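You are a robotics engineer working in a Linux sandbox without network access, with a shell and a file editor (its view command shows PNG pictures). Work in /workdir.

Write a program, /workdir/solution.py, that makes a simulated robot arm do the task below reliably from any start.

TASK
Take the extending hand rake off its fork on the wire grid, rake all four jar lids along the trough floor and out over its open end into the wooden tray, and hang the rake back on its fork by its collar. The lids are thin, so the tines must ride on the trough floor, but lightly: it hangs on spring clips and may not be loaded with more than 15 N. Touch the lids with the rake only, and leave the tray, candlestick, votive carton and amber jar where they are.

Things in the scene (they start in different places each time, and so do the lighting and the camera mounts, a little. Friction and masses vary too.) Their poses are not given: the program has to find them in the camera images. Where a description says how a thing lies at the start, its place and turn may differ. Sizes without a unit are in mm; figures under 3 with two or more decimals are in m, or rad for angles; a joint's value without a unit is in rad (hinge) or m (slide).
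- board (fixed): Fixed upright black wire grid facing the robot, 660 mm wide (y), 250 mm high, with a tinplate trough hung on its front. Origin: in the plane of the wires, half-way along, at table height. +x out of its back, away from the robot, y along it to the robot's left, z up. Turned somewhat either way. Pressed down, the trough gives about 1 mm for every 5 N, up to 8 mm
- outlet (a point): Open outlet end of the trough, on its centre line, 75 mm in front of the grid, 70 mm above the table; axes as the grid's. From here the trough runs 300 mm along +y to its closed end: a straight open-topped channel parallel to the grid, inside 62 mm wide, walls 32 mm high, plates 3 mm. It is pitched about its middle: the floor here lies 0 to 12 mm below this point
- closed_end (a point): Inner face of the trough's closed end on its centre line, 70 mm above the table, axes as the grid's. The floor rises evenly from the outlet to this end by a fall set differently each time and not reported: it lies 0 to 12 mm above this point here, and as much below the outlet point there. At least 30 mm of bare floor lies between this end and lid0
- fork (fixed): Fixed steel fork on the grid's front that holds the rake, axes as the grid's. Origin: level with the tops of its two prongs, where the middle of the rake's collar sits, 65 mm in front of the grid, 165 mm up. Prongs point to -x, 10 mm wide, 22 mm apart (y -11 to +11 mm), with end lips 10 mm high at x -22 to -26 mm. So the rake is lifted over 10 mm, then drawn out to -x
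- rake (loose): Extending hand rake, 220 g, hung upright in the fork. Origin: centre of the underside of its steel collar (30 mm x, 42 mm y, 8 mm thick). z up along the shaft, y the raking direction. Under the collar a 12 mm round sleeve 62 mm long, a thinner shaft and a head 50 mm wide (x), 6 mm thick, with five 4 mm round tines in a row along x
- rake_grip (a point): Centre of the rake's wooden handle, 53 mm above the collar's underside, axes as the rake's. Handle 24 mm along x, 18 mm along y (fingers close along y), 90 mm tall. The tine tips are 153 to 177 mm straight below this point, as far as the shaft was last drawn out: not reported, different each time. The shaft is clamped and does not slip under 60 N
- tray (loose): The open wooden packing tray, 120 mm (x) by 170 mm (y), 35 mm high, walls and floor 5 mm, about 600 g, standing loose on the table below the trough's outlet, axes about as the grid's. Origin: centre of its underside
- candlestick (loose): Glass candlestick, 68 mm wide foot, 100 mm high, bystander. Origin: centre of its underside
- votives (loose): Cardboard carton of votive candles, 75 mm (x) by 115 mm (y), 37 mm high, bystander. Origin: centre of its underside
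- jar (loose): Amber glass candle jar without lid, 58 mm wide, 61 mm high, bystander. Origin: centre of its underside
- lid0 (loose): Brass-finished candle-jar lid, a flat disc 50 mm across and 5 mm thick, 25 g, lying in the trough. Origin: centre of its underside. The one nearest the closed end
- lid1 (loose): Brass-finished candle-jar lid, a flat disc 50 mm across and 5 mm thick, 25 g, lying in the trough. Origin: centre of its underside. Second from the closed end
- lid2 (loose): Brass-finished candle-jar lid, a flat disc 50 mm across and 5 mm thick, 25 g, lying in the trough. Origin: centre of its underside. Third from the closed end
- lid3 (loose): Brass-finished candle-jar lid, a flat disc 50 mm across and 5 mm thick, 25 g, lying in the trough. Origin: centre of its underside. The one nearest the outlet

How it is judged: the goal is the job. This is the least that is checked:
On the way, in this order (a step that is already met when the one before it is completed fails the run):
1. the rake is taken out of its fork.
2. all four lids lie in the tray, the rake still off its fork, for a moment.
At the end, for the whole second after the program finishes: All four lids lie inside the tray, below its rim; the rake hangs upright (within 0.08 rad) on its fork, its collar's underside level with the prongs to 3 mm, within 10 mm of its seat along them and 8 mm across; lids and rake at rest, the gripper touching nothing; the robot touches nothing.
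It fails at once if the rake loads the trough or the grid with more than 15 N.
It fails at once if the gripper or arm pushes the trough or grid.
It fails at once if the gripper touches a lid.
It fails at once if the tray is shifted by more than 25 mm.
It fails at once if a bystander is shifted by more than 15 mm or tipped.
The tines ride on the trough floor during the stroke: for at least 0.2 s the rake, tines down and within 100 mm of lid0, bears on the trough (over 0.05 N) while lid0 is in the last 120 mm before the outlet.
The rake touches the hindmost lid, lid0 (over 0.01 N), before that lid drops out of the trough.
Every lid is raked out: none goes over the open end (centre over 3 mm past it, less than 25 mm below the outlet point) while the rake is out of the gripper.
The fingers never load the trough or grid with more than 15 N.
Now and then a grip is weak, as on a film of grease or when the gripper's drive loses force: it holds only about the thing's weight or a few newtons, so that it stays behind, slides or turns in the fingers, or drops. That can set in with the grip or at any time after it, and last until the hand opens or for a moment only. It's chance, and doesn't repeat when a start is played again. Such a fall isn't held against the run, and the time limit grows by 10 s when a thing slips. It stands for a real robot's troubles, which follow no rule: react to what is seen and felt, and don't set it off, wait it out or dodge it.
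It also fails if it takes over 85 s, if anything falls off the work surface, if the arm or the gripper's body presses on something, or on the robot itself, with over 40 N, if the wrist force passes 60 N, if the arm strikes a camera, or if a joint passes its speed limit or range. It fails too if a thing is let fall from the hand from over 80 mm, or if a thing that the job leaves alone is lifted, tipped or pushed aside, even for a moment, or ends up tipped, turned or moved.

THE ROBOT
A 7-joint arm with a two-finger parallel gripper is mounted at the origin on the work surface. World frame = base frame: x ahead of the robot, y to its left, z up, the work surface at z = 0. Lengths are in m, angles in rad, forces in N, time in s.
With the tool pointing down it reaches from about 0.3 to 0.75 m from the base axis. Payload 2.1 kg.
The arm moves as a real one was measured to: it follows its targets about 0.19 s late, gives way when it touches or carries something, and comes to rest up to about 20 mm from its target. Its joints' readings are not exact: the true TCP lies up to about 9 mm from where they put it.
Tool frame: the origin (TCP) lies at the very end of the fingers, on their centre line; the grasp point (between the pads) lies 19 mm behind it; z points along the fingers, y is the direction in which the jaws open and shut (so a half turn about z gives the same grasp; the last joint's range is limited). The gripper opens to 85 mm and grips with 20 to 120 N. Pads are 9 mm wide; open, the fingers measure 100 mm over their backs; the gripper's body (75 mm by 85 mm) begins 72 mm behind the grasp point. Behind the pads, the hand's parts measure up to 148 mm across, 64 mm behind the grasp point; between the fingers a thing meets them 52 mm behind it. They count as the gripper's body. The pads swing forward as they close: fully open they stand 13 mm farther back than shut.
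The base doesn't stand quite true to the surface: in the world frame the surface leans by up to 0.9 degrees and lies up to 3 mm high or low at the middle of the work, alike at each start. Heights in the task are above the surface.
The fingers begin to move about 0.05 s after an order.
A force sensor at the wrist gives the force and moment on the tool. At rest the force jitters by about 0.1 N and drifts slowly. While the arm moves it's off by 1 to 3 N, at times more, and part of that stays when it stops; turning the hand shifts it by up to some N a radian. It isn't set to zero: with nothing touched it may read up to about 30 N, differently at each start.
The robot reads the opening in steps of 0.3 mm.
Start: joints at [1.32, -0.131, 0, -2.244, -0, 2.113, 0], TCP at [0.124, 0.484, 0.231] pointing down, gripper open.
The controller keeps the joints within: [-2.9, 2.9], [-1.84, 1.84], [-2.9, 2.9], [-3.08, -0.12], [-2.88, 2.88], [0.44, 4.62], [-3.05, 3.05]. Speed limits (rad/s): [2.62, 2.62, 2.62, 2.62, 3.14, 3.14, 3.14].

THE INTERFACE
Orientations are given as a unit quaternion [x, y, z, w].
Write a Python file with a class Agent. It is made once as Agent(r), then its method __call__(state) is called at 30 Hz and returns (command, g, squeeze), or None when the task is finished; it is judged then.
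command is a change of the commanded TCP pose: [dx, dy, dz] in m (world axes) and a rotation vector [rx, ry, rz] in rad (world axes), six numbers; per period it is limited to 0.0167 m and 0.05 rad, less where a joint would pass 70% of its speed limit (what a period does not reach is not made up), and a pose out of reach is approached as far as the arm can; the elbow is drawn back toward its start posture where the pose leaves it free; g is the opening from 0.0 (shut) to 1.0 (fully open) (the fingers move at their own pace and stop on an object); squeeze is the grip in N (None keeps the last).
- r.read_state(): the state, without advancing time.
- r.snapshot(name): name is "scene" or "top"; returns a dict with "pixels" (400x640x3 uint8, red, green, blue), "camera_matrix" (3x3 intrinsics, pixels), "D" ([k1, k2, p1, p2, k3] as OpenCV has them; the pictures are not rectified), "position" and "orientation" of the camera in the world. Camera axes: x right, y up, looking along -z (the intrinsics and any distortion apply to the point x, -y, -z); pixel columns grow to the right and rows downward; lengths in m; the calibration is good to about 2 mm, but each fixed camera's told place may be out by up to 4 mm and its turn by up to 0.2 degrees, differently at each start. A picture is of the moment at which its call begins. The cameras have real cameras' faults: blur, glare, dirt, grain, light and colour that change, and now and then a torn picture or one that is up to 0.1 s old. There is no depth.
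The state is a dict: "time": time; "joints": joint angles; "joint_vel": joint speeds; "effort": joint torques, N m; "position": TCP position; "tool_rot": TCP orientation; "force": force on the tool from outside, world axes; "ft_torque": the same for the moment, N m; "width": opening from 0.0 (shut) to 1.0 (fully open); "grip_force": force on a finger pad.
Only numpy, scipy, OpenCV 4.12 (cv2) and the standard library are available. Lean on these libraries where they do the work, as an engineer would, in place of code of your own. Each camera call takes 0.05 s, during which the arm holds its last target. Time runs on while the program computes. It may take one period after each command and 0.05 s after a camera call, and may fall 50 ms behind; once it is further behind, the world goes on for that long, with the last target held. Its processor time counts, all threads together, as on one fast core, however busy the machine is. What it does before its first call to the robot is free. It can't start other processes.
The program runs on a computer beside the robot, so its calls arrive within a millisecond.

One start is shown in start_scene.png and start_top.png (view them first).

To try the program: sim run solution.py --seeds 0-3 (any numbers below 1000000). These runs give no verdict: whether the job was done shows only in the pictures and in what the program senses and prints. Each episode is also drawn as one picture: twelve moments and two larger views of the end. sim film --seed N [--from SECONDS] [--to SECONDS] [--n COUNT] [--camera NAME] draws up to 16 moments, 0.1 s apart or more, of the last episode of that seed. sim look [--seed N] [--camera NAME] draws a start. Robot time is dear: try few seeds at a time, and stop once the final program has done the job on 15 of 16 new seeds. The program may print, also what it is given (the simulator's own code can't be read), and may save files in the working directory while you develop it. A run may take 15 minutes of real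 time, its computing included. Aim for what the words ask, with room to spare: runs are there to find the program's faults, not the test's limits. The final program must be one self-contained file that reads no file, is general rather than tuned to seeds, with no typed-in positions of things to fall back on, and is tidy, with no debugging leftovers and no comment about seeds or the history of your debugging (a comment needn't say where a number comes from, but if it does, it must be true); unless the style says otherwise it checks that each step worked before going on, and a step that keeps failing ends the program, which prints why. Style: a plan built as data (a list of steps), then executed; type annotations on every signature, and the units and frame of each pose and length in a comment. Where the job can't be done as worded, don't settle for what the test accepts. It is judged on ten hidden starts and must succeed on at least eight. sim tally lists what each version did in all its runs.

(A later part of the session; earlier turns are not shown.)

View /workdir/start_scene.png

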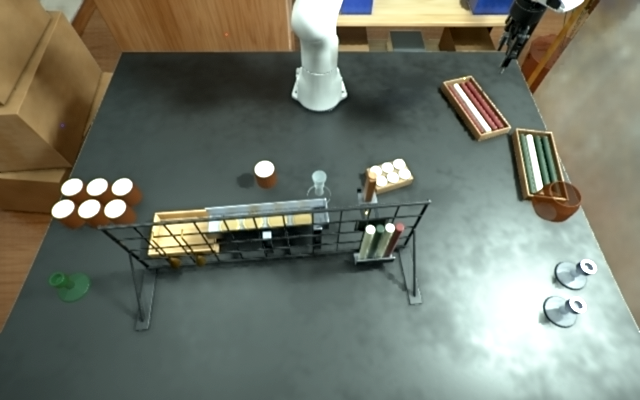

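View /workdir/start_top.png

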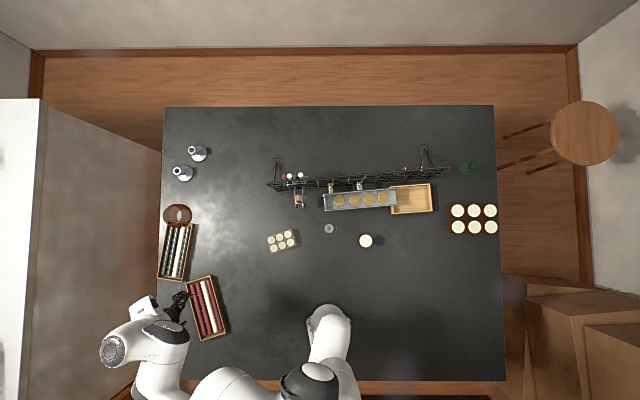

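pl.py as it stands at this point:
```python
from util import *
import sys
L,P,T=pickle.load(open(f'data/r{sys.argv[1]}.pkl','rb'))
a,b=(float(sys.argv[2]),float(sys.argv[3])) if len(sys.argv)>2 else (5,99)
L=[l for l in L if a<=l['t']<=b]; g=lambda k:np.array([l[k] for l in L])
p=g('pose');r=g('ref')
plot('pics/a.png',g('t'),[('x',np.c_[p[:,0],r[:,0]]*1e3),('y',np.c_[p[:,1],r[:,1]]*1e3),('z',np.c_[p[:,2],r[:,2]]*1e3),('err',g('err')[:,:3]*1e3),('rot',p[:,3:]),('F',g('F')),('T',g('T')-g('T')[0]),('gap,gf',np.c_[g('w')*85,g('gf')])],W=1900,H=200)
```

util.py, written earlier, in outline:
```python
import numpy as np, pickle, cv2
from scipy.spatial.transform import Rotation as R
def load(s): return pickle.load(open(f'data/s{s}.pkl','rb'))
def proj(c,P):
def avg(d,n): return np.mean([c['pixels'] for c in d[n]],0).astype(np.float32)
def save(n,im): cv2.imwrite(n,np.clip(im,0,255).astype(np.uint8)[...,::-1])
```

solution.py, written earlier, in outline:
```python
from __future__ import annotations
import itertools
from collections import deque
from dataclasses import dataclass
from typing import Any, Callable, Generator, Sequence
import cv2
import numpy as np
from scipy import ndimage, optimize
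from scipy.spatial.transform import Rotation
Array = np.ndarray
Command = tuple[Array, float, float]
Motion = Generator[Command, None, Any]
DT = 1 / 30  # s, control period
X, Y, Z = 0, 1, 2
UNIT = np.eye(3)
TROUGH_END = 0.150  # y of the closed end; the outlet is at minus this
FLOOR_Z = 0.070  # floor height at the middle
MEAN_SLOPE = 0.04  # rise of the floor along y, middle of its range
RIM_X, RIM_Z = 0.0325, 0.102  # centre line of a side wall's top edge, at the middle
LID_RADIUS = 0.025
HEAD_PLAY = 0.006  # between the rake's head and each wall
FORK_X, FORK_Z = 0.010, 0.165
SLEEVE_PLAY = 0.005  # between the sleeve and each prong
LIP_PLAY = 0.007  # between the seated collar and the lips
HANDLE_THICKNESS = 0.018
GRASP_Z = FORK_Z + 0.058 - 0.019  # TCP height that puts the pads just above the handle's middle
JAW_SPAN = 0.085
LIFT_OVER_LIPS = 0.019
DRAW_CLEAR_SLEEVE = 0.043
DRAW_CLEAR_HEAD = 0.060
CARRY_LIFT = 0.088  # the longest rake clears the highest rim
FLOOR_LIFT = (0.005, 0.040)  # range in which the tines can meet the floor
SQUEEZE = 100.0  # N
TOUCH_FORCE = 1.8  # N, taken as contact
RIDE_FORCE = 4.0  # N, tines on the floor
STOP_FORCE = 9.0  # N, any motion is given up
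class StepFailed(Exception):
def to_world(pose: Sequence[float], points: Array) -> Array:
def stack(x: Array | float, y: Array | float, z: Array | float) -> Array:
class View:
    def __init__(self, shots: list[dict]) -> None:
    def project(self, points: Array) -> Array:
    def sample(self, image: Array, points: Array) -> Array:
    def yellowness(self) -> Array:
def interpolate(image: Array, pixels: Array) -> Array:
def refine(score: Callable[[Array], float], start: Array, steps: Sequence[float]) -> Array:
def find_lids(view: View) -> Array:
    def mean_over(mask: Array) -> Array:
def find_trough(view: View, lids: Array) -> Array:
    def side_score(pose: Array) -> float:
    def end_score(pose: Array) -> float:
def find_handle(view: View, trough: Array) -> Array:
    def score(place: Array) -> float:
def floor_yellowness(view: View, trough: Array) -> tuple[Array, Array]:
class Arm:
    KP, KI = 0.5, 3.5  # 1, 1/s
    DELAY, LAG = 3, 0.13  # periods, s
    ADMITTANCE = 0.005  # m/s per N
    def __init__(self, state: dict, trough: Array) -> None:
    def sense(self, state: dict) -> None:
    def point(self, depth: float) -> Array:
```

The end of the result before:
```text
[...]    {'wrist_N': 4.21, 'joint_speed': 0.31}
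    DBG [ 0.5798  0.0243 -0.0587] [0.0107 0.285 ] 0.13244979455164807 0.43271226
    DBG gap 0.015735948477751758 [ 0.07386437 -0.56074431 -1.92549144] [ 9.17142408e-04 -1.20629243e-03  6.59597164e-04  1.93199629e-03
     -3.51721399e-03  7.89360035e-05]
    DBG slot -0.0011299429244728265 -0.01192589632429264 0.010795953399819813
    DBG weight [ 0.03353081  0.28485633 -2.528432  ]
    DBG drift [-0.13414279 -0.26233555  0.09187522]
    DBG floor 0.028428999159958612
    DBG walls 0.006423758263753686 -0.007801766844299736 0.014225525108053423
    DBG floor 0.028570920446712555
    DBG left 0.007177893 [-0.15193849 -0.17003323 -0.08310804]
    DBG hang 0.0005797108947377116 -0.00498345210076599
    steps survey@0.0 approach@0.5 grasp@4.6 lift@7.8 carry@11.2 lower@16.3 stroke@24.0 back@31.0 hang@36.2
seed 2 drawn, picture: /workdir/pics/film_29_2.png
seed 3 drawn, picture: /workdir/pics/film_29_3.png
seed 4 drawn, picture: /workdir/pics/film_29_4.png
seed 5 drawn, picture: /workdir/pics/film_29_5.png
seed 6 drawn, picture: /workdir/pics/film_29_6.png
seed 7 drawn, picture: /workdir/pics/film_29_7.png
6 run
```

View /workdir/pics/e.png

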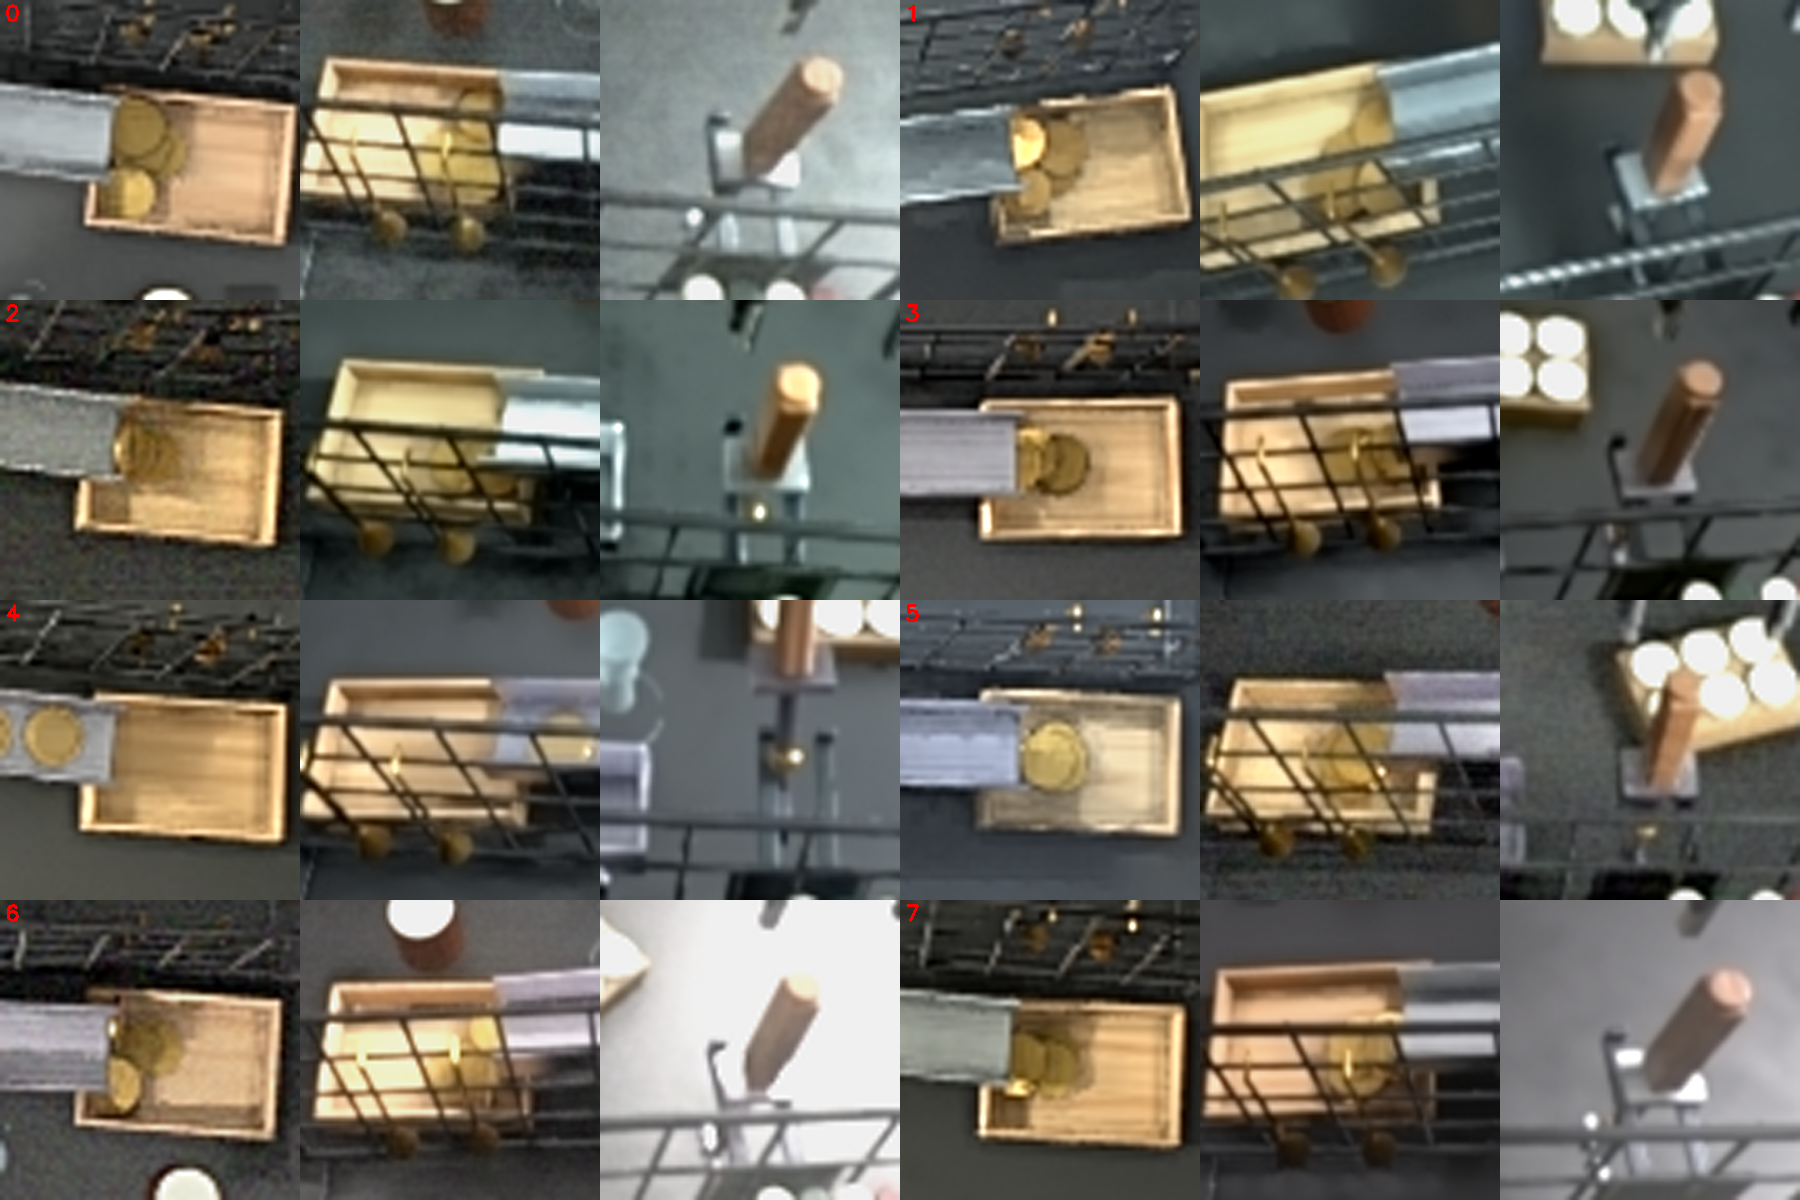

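```bash
cd /workdir; python3 pl.py 4; sim film --seed 7 --from 27 --to 31 --n 4 --camera top;  python3 - <<'E'
from util import *
import solution as S
ims=[]
for s in (1,2,3,6,7,0):
    L,P,T=pickle.load(open(f'data/r{s}.pkl','rb'))
    X,Y=np.meshgrid(np.arange(.07,-.07,-.00033),np.arange(-.10,-.24,-.00033),indexing='ij')
    row=[]
    for k in (0,1):
        c=P['end'][k]; im=np.mean([x['pixels'] for x in c],0).astype(np.float32); uv=proj(c[0],S.to_world(T,np.stack([X,Y,X*0+.012],-1))).astype(np.float32)
        z=cv2.remap(im,uv[...,0],uv[...,1],cv2.INTER_LANCZOS4); row.append(z*min(2,240/np.percentile(z,99)))
    ims.append(np.hstack(row))
save('pics/e.png',np.vstack([np.hstack(ims[i:i+2]) for i in range(0,len(ims),2)]))
E
```

View /workdir/pics/e.png

View /workdir/pics/a.png

```text
picture: /workdir/pics/part_0_7.png
```

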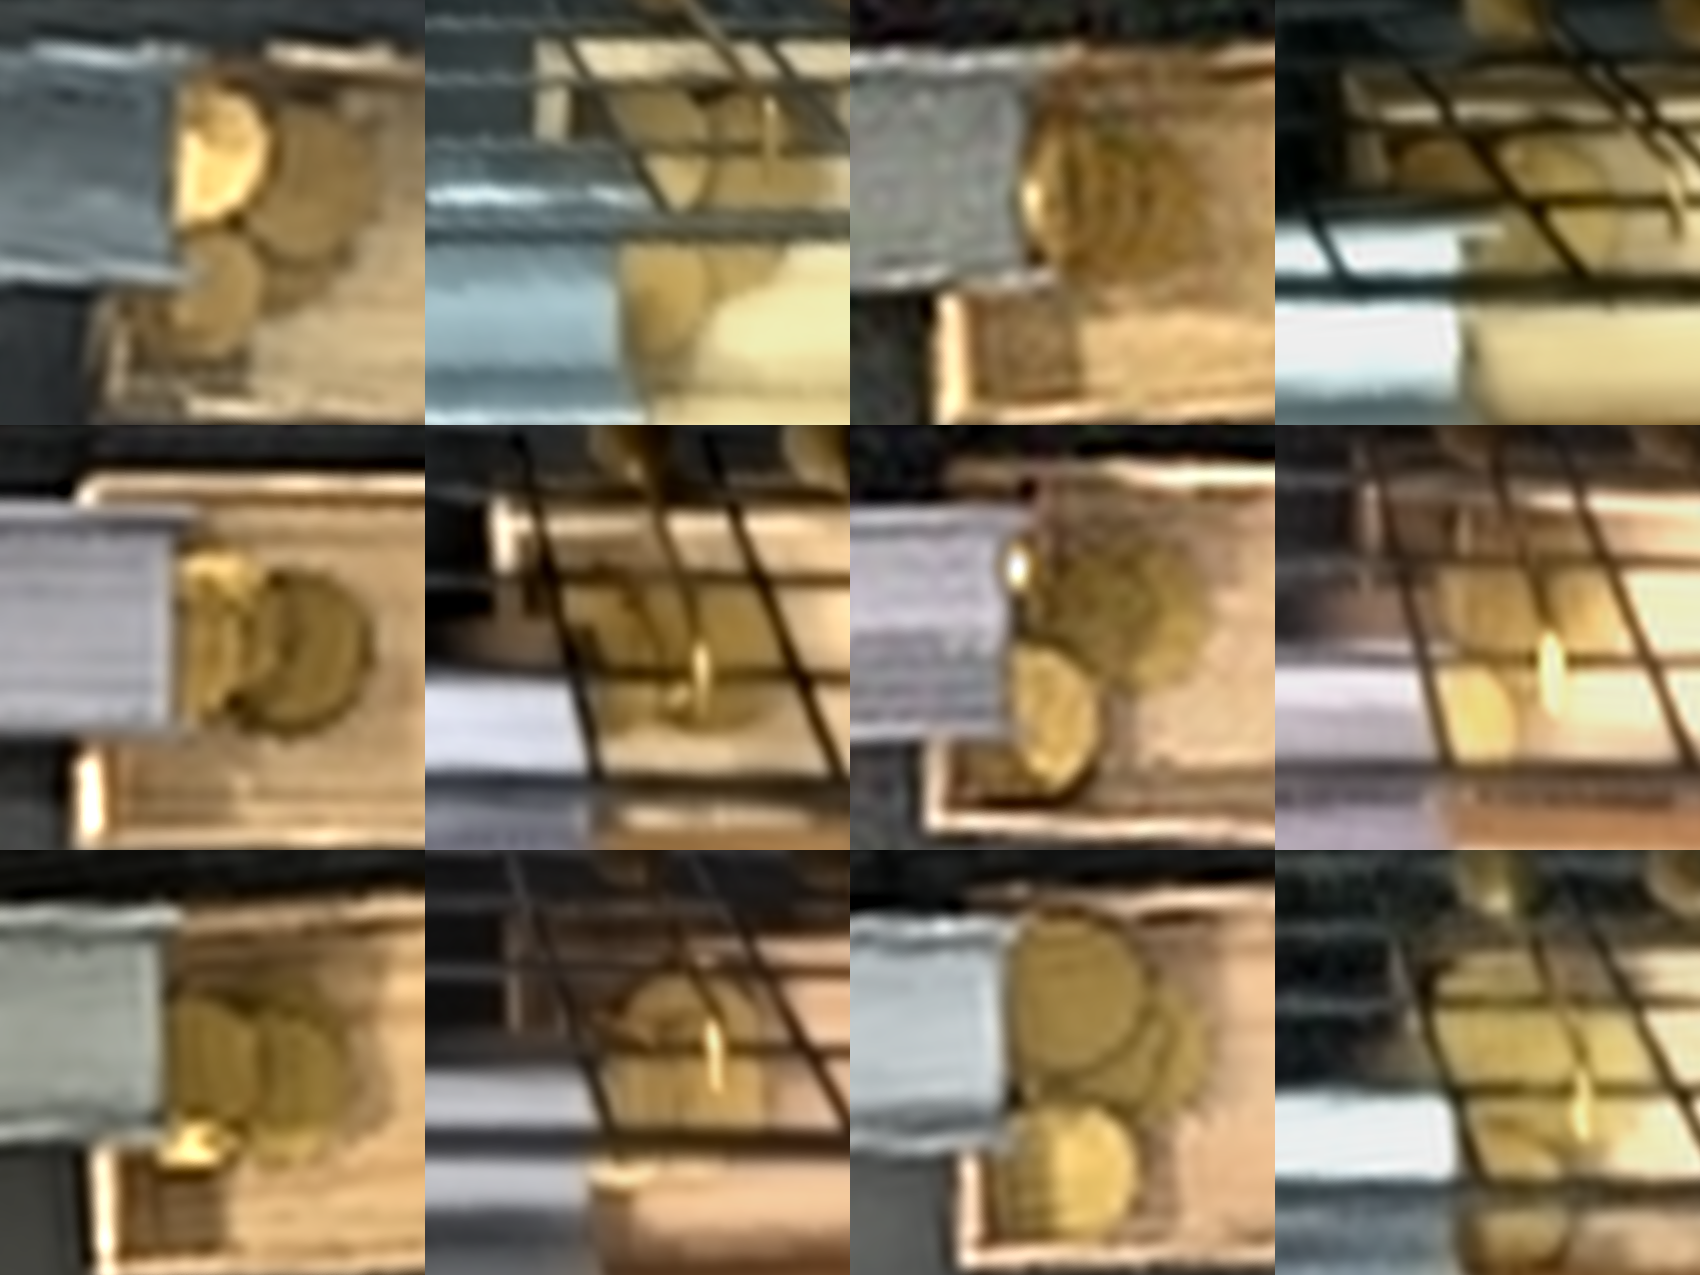

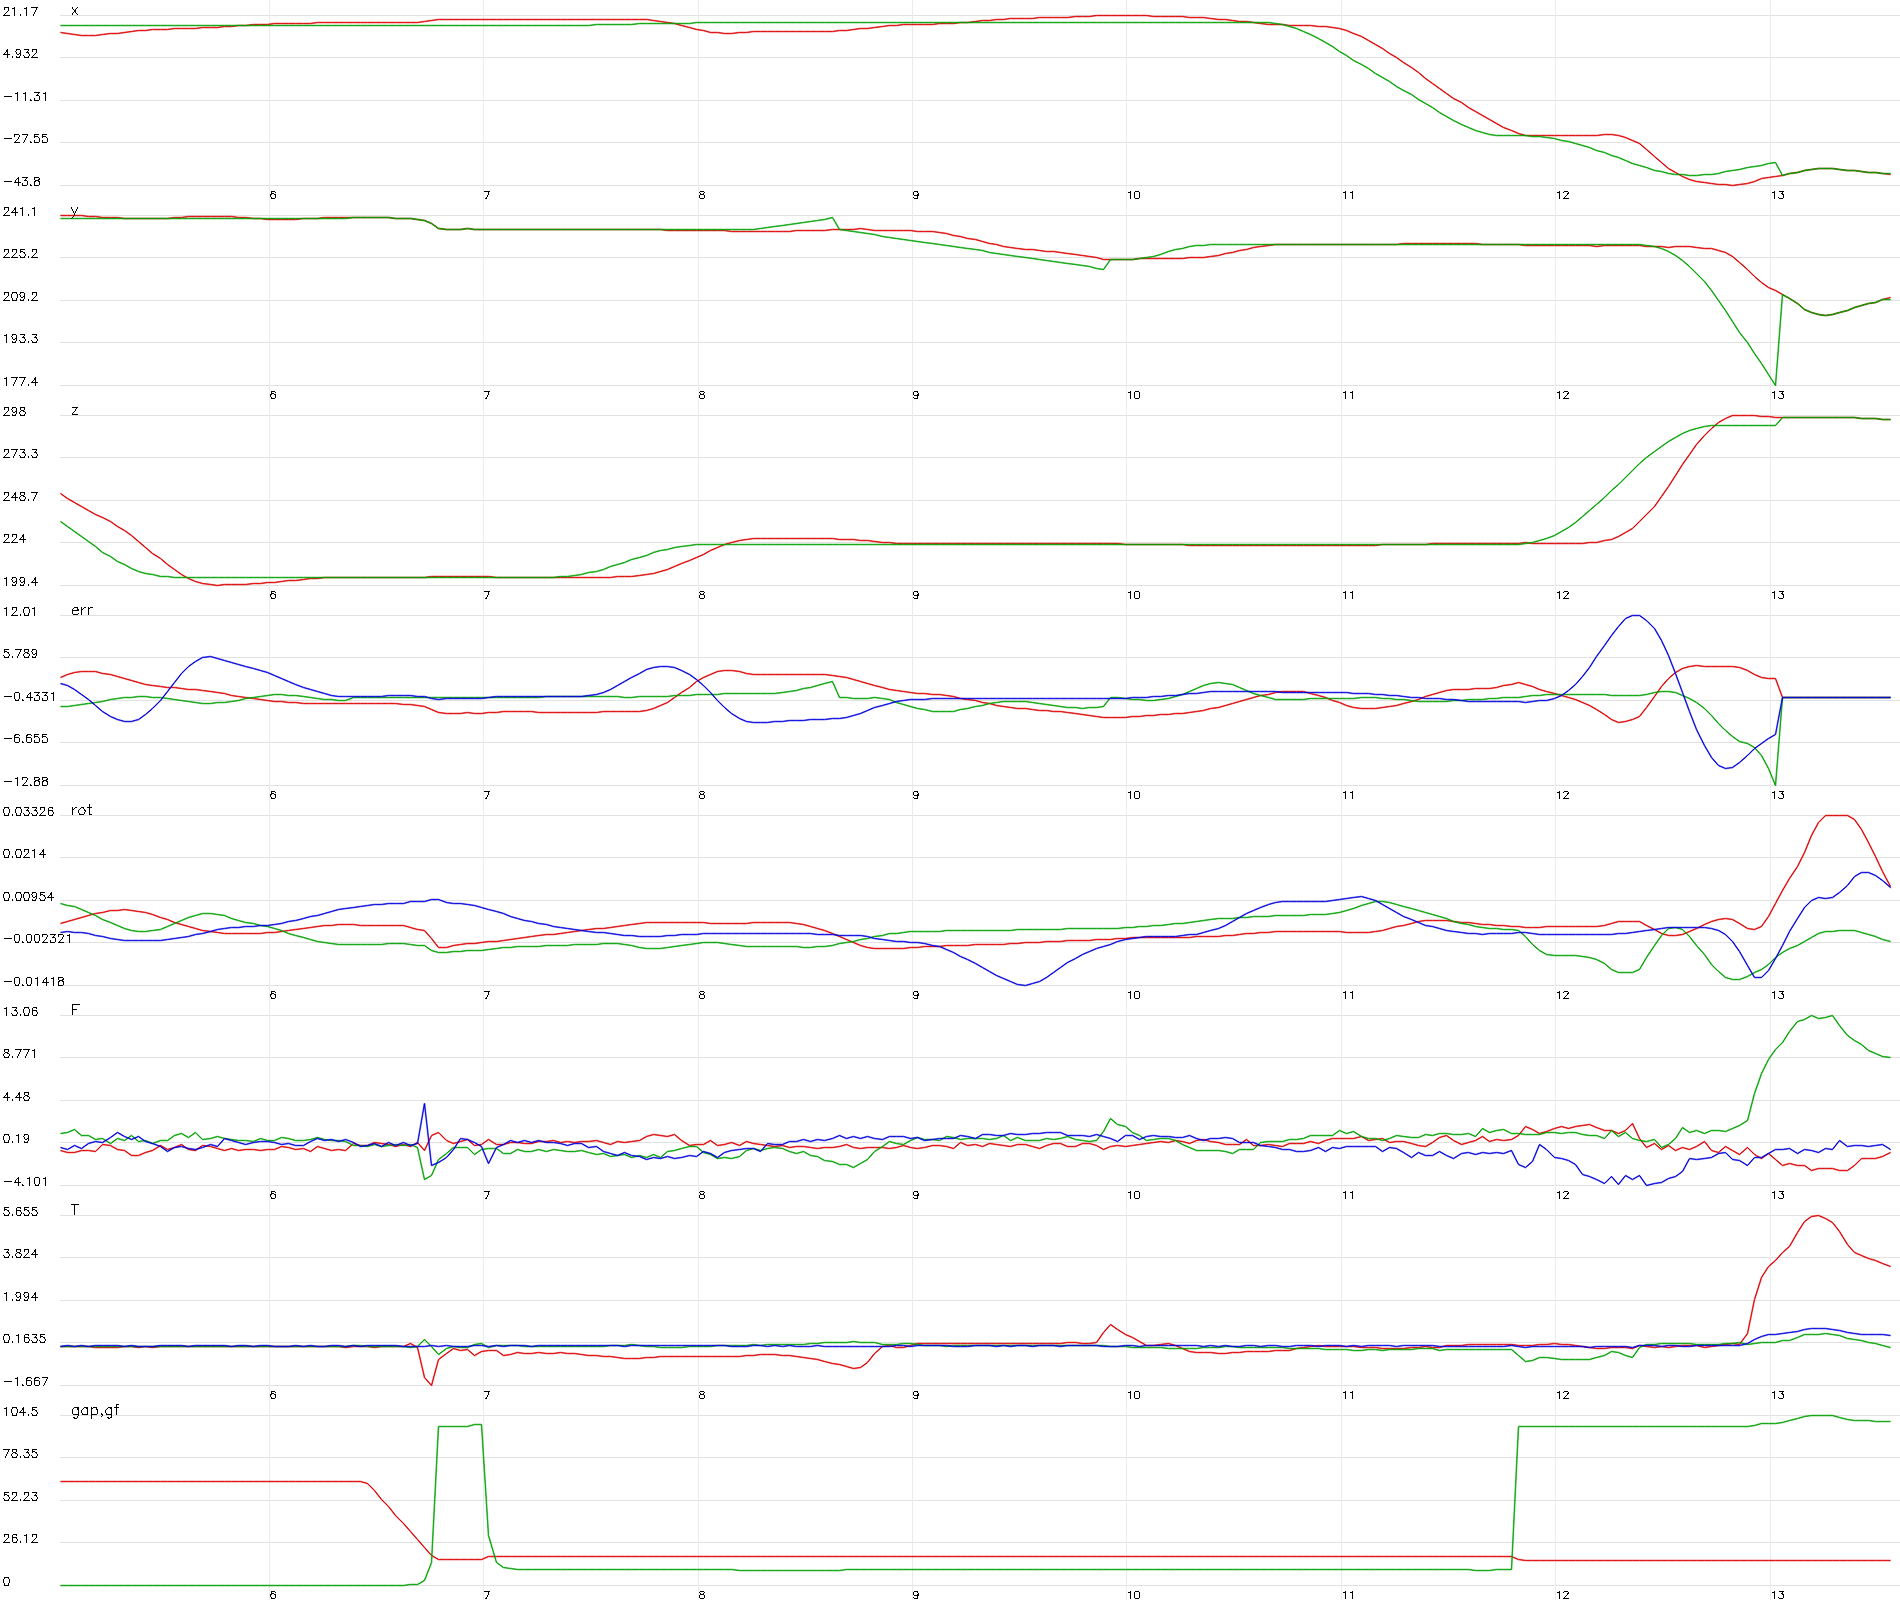

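```bash
cd /workdir; python3 - <<'E'
from util import *
import solution as S
from scipy.ndimage import uniform_filter1d as U
np.set_printoptions(precision=2,suppress=True,linewidth=160)
for s in range(8):
    L,P,T=pickle.load(open(f'data/r{s}.pkl','rb'))
    g=lambda k:np.array([l[k] for l in L]); st=g('step'); i=np.where(st=='carry')[0]; F=g('F'); Tq=g('T')
    d=i[2:45]
    print(s,'draw',np.abs(U(F[d],6,axis=0)).max(0),np.abs(U(Tq[d]-Tq[d[0]-5:d[0]].mean(0),4,axis=0)).max(0),'carry',np.abs(U(F[i],3,axis=0)).max(0), 'stroke',F[st=='stroke'][20:].min(0) if s!=4 else '',F[st=='stroke'].max(0) if s!=4 else '')
L,P=pickle.load(open('data/e1_1.pkl','rb'))
rows=[]
for k in (2,3):
  st,sc,tp=P[k]; print(st['position'])
  row=[]
  for c in (sc[0],tp):
    im=cv2.resize(c['pixels'],None,fx=4,fy=4,interpolation=cv2.INTER_CUBIC)
    B=R.from_euler('z',.1088)
    for h,col in ((.08,(255,0,0)),(.12,(0,255,0)),(.16,(0,0,255))):
        for x in (.04,.065,.09):
            a=(proj(c,st['position']+B.apply([[x,-.06,h],[x,.06,h]]))+.5)*4
            cv2.line(im,tuple(a[0].astype(int).tolist()),tuple(a[1].astype(int).tolist()),col,1)
    u,v=(proj(c,st['position']+[0,0,.12])*4).astype(int); im=np.pad(im,((400,400),(400,400),(0,0))); row.append(im[v+50:v+750,u+50:u+750])
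  rows.append(np.hstack(row))
save('pics/b.png',np.vstack(rows))
E
```

View /workdir/pics/b.png

```text
0 draw [0.61 0.35 0.57] [0.03 0.06 0.01] carry [0.89 1.62 1.28] stroke [-0.77 -0.29  2.31] [0.94 1.61 5.21]
1 draw [0.75 0.36 0.88] [0.02 0.08 0.01] carry [1.41 1.   1.11] stroke [-0.36  0.5   2.33] [0.88 2.4  5.4 ]
2 draw [0.81 0.42 0.62] [0.02 0.07 0.01] carry [0.97 1.25 1.36] stroke [-0.85  0.23  2.3 ] [1.15 2.49 5.46]
3 draw [0.51 0.42 0.79] [0.03 0.05 0.01] carry [1.31 1.29 1.67] stroke [-1.76  0.58  2.31] [0.65 3.26 6.33]
4 draw [1.72 1.34 1.66] [0.32 0.53 0.03] carry [ 2.58 12.84  3.96] stroke  
5 draw [0.52 0.32 0.35] [0.04 0.07 0.03] carry [1.45 1.06 1.27] stroke [-1.42  0.13  2.34] [0.93 2.64 5.57]
6 draw [0.93 0.25 0.47] [0.03 0.06 0.01] carry [1.1  1.49 1.45] stroke [-1.28 -0.01  1.74] [0.99 2.15 5.47]
7 draw [0.78 0.64 0.64] [0.05 0.06 0.01] carry [1.42 0.94 1.4 ] stroke [-1.82  0.49  2.49] [1.15 2.61 5.73]
[0.61 0.19 0.3 ]
[ 0.61 -0.06  0.31]
```

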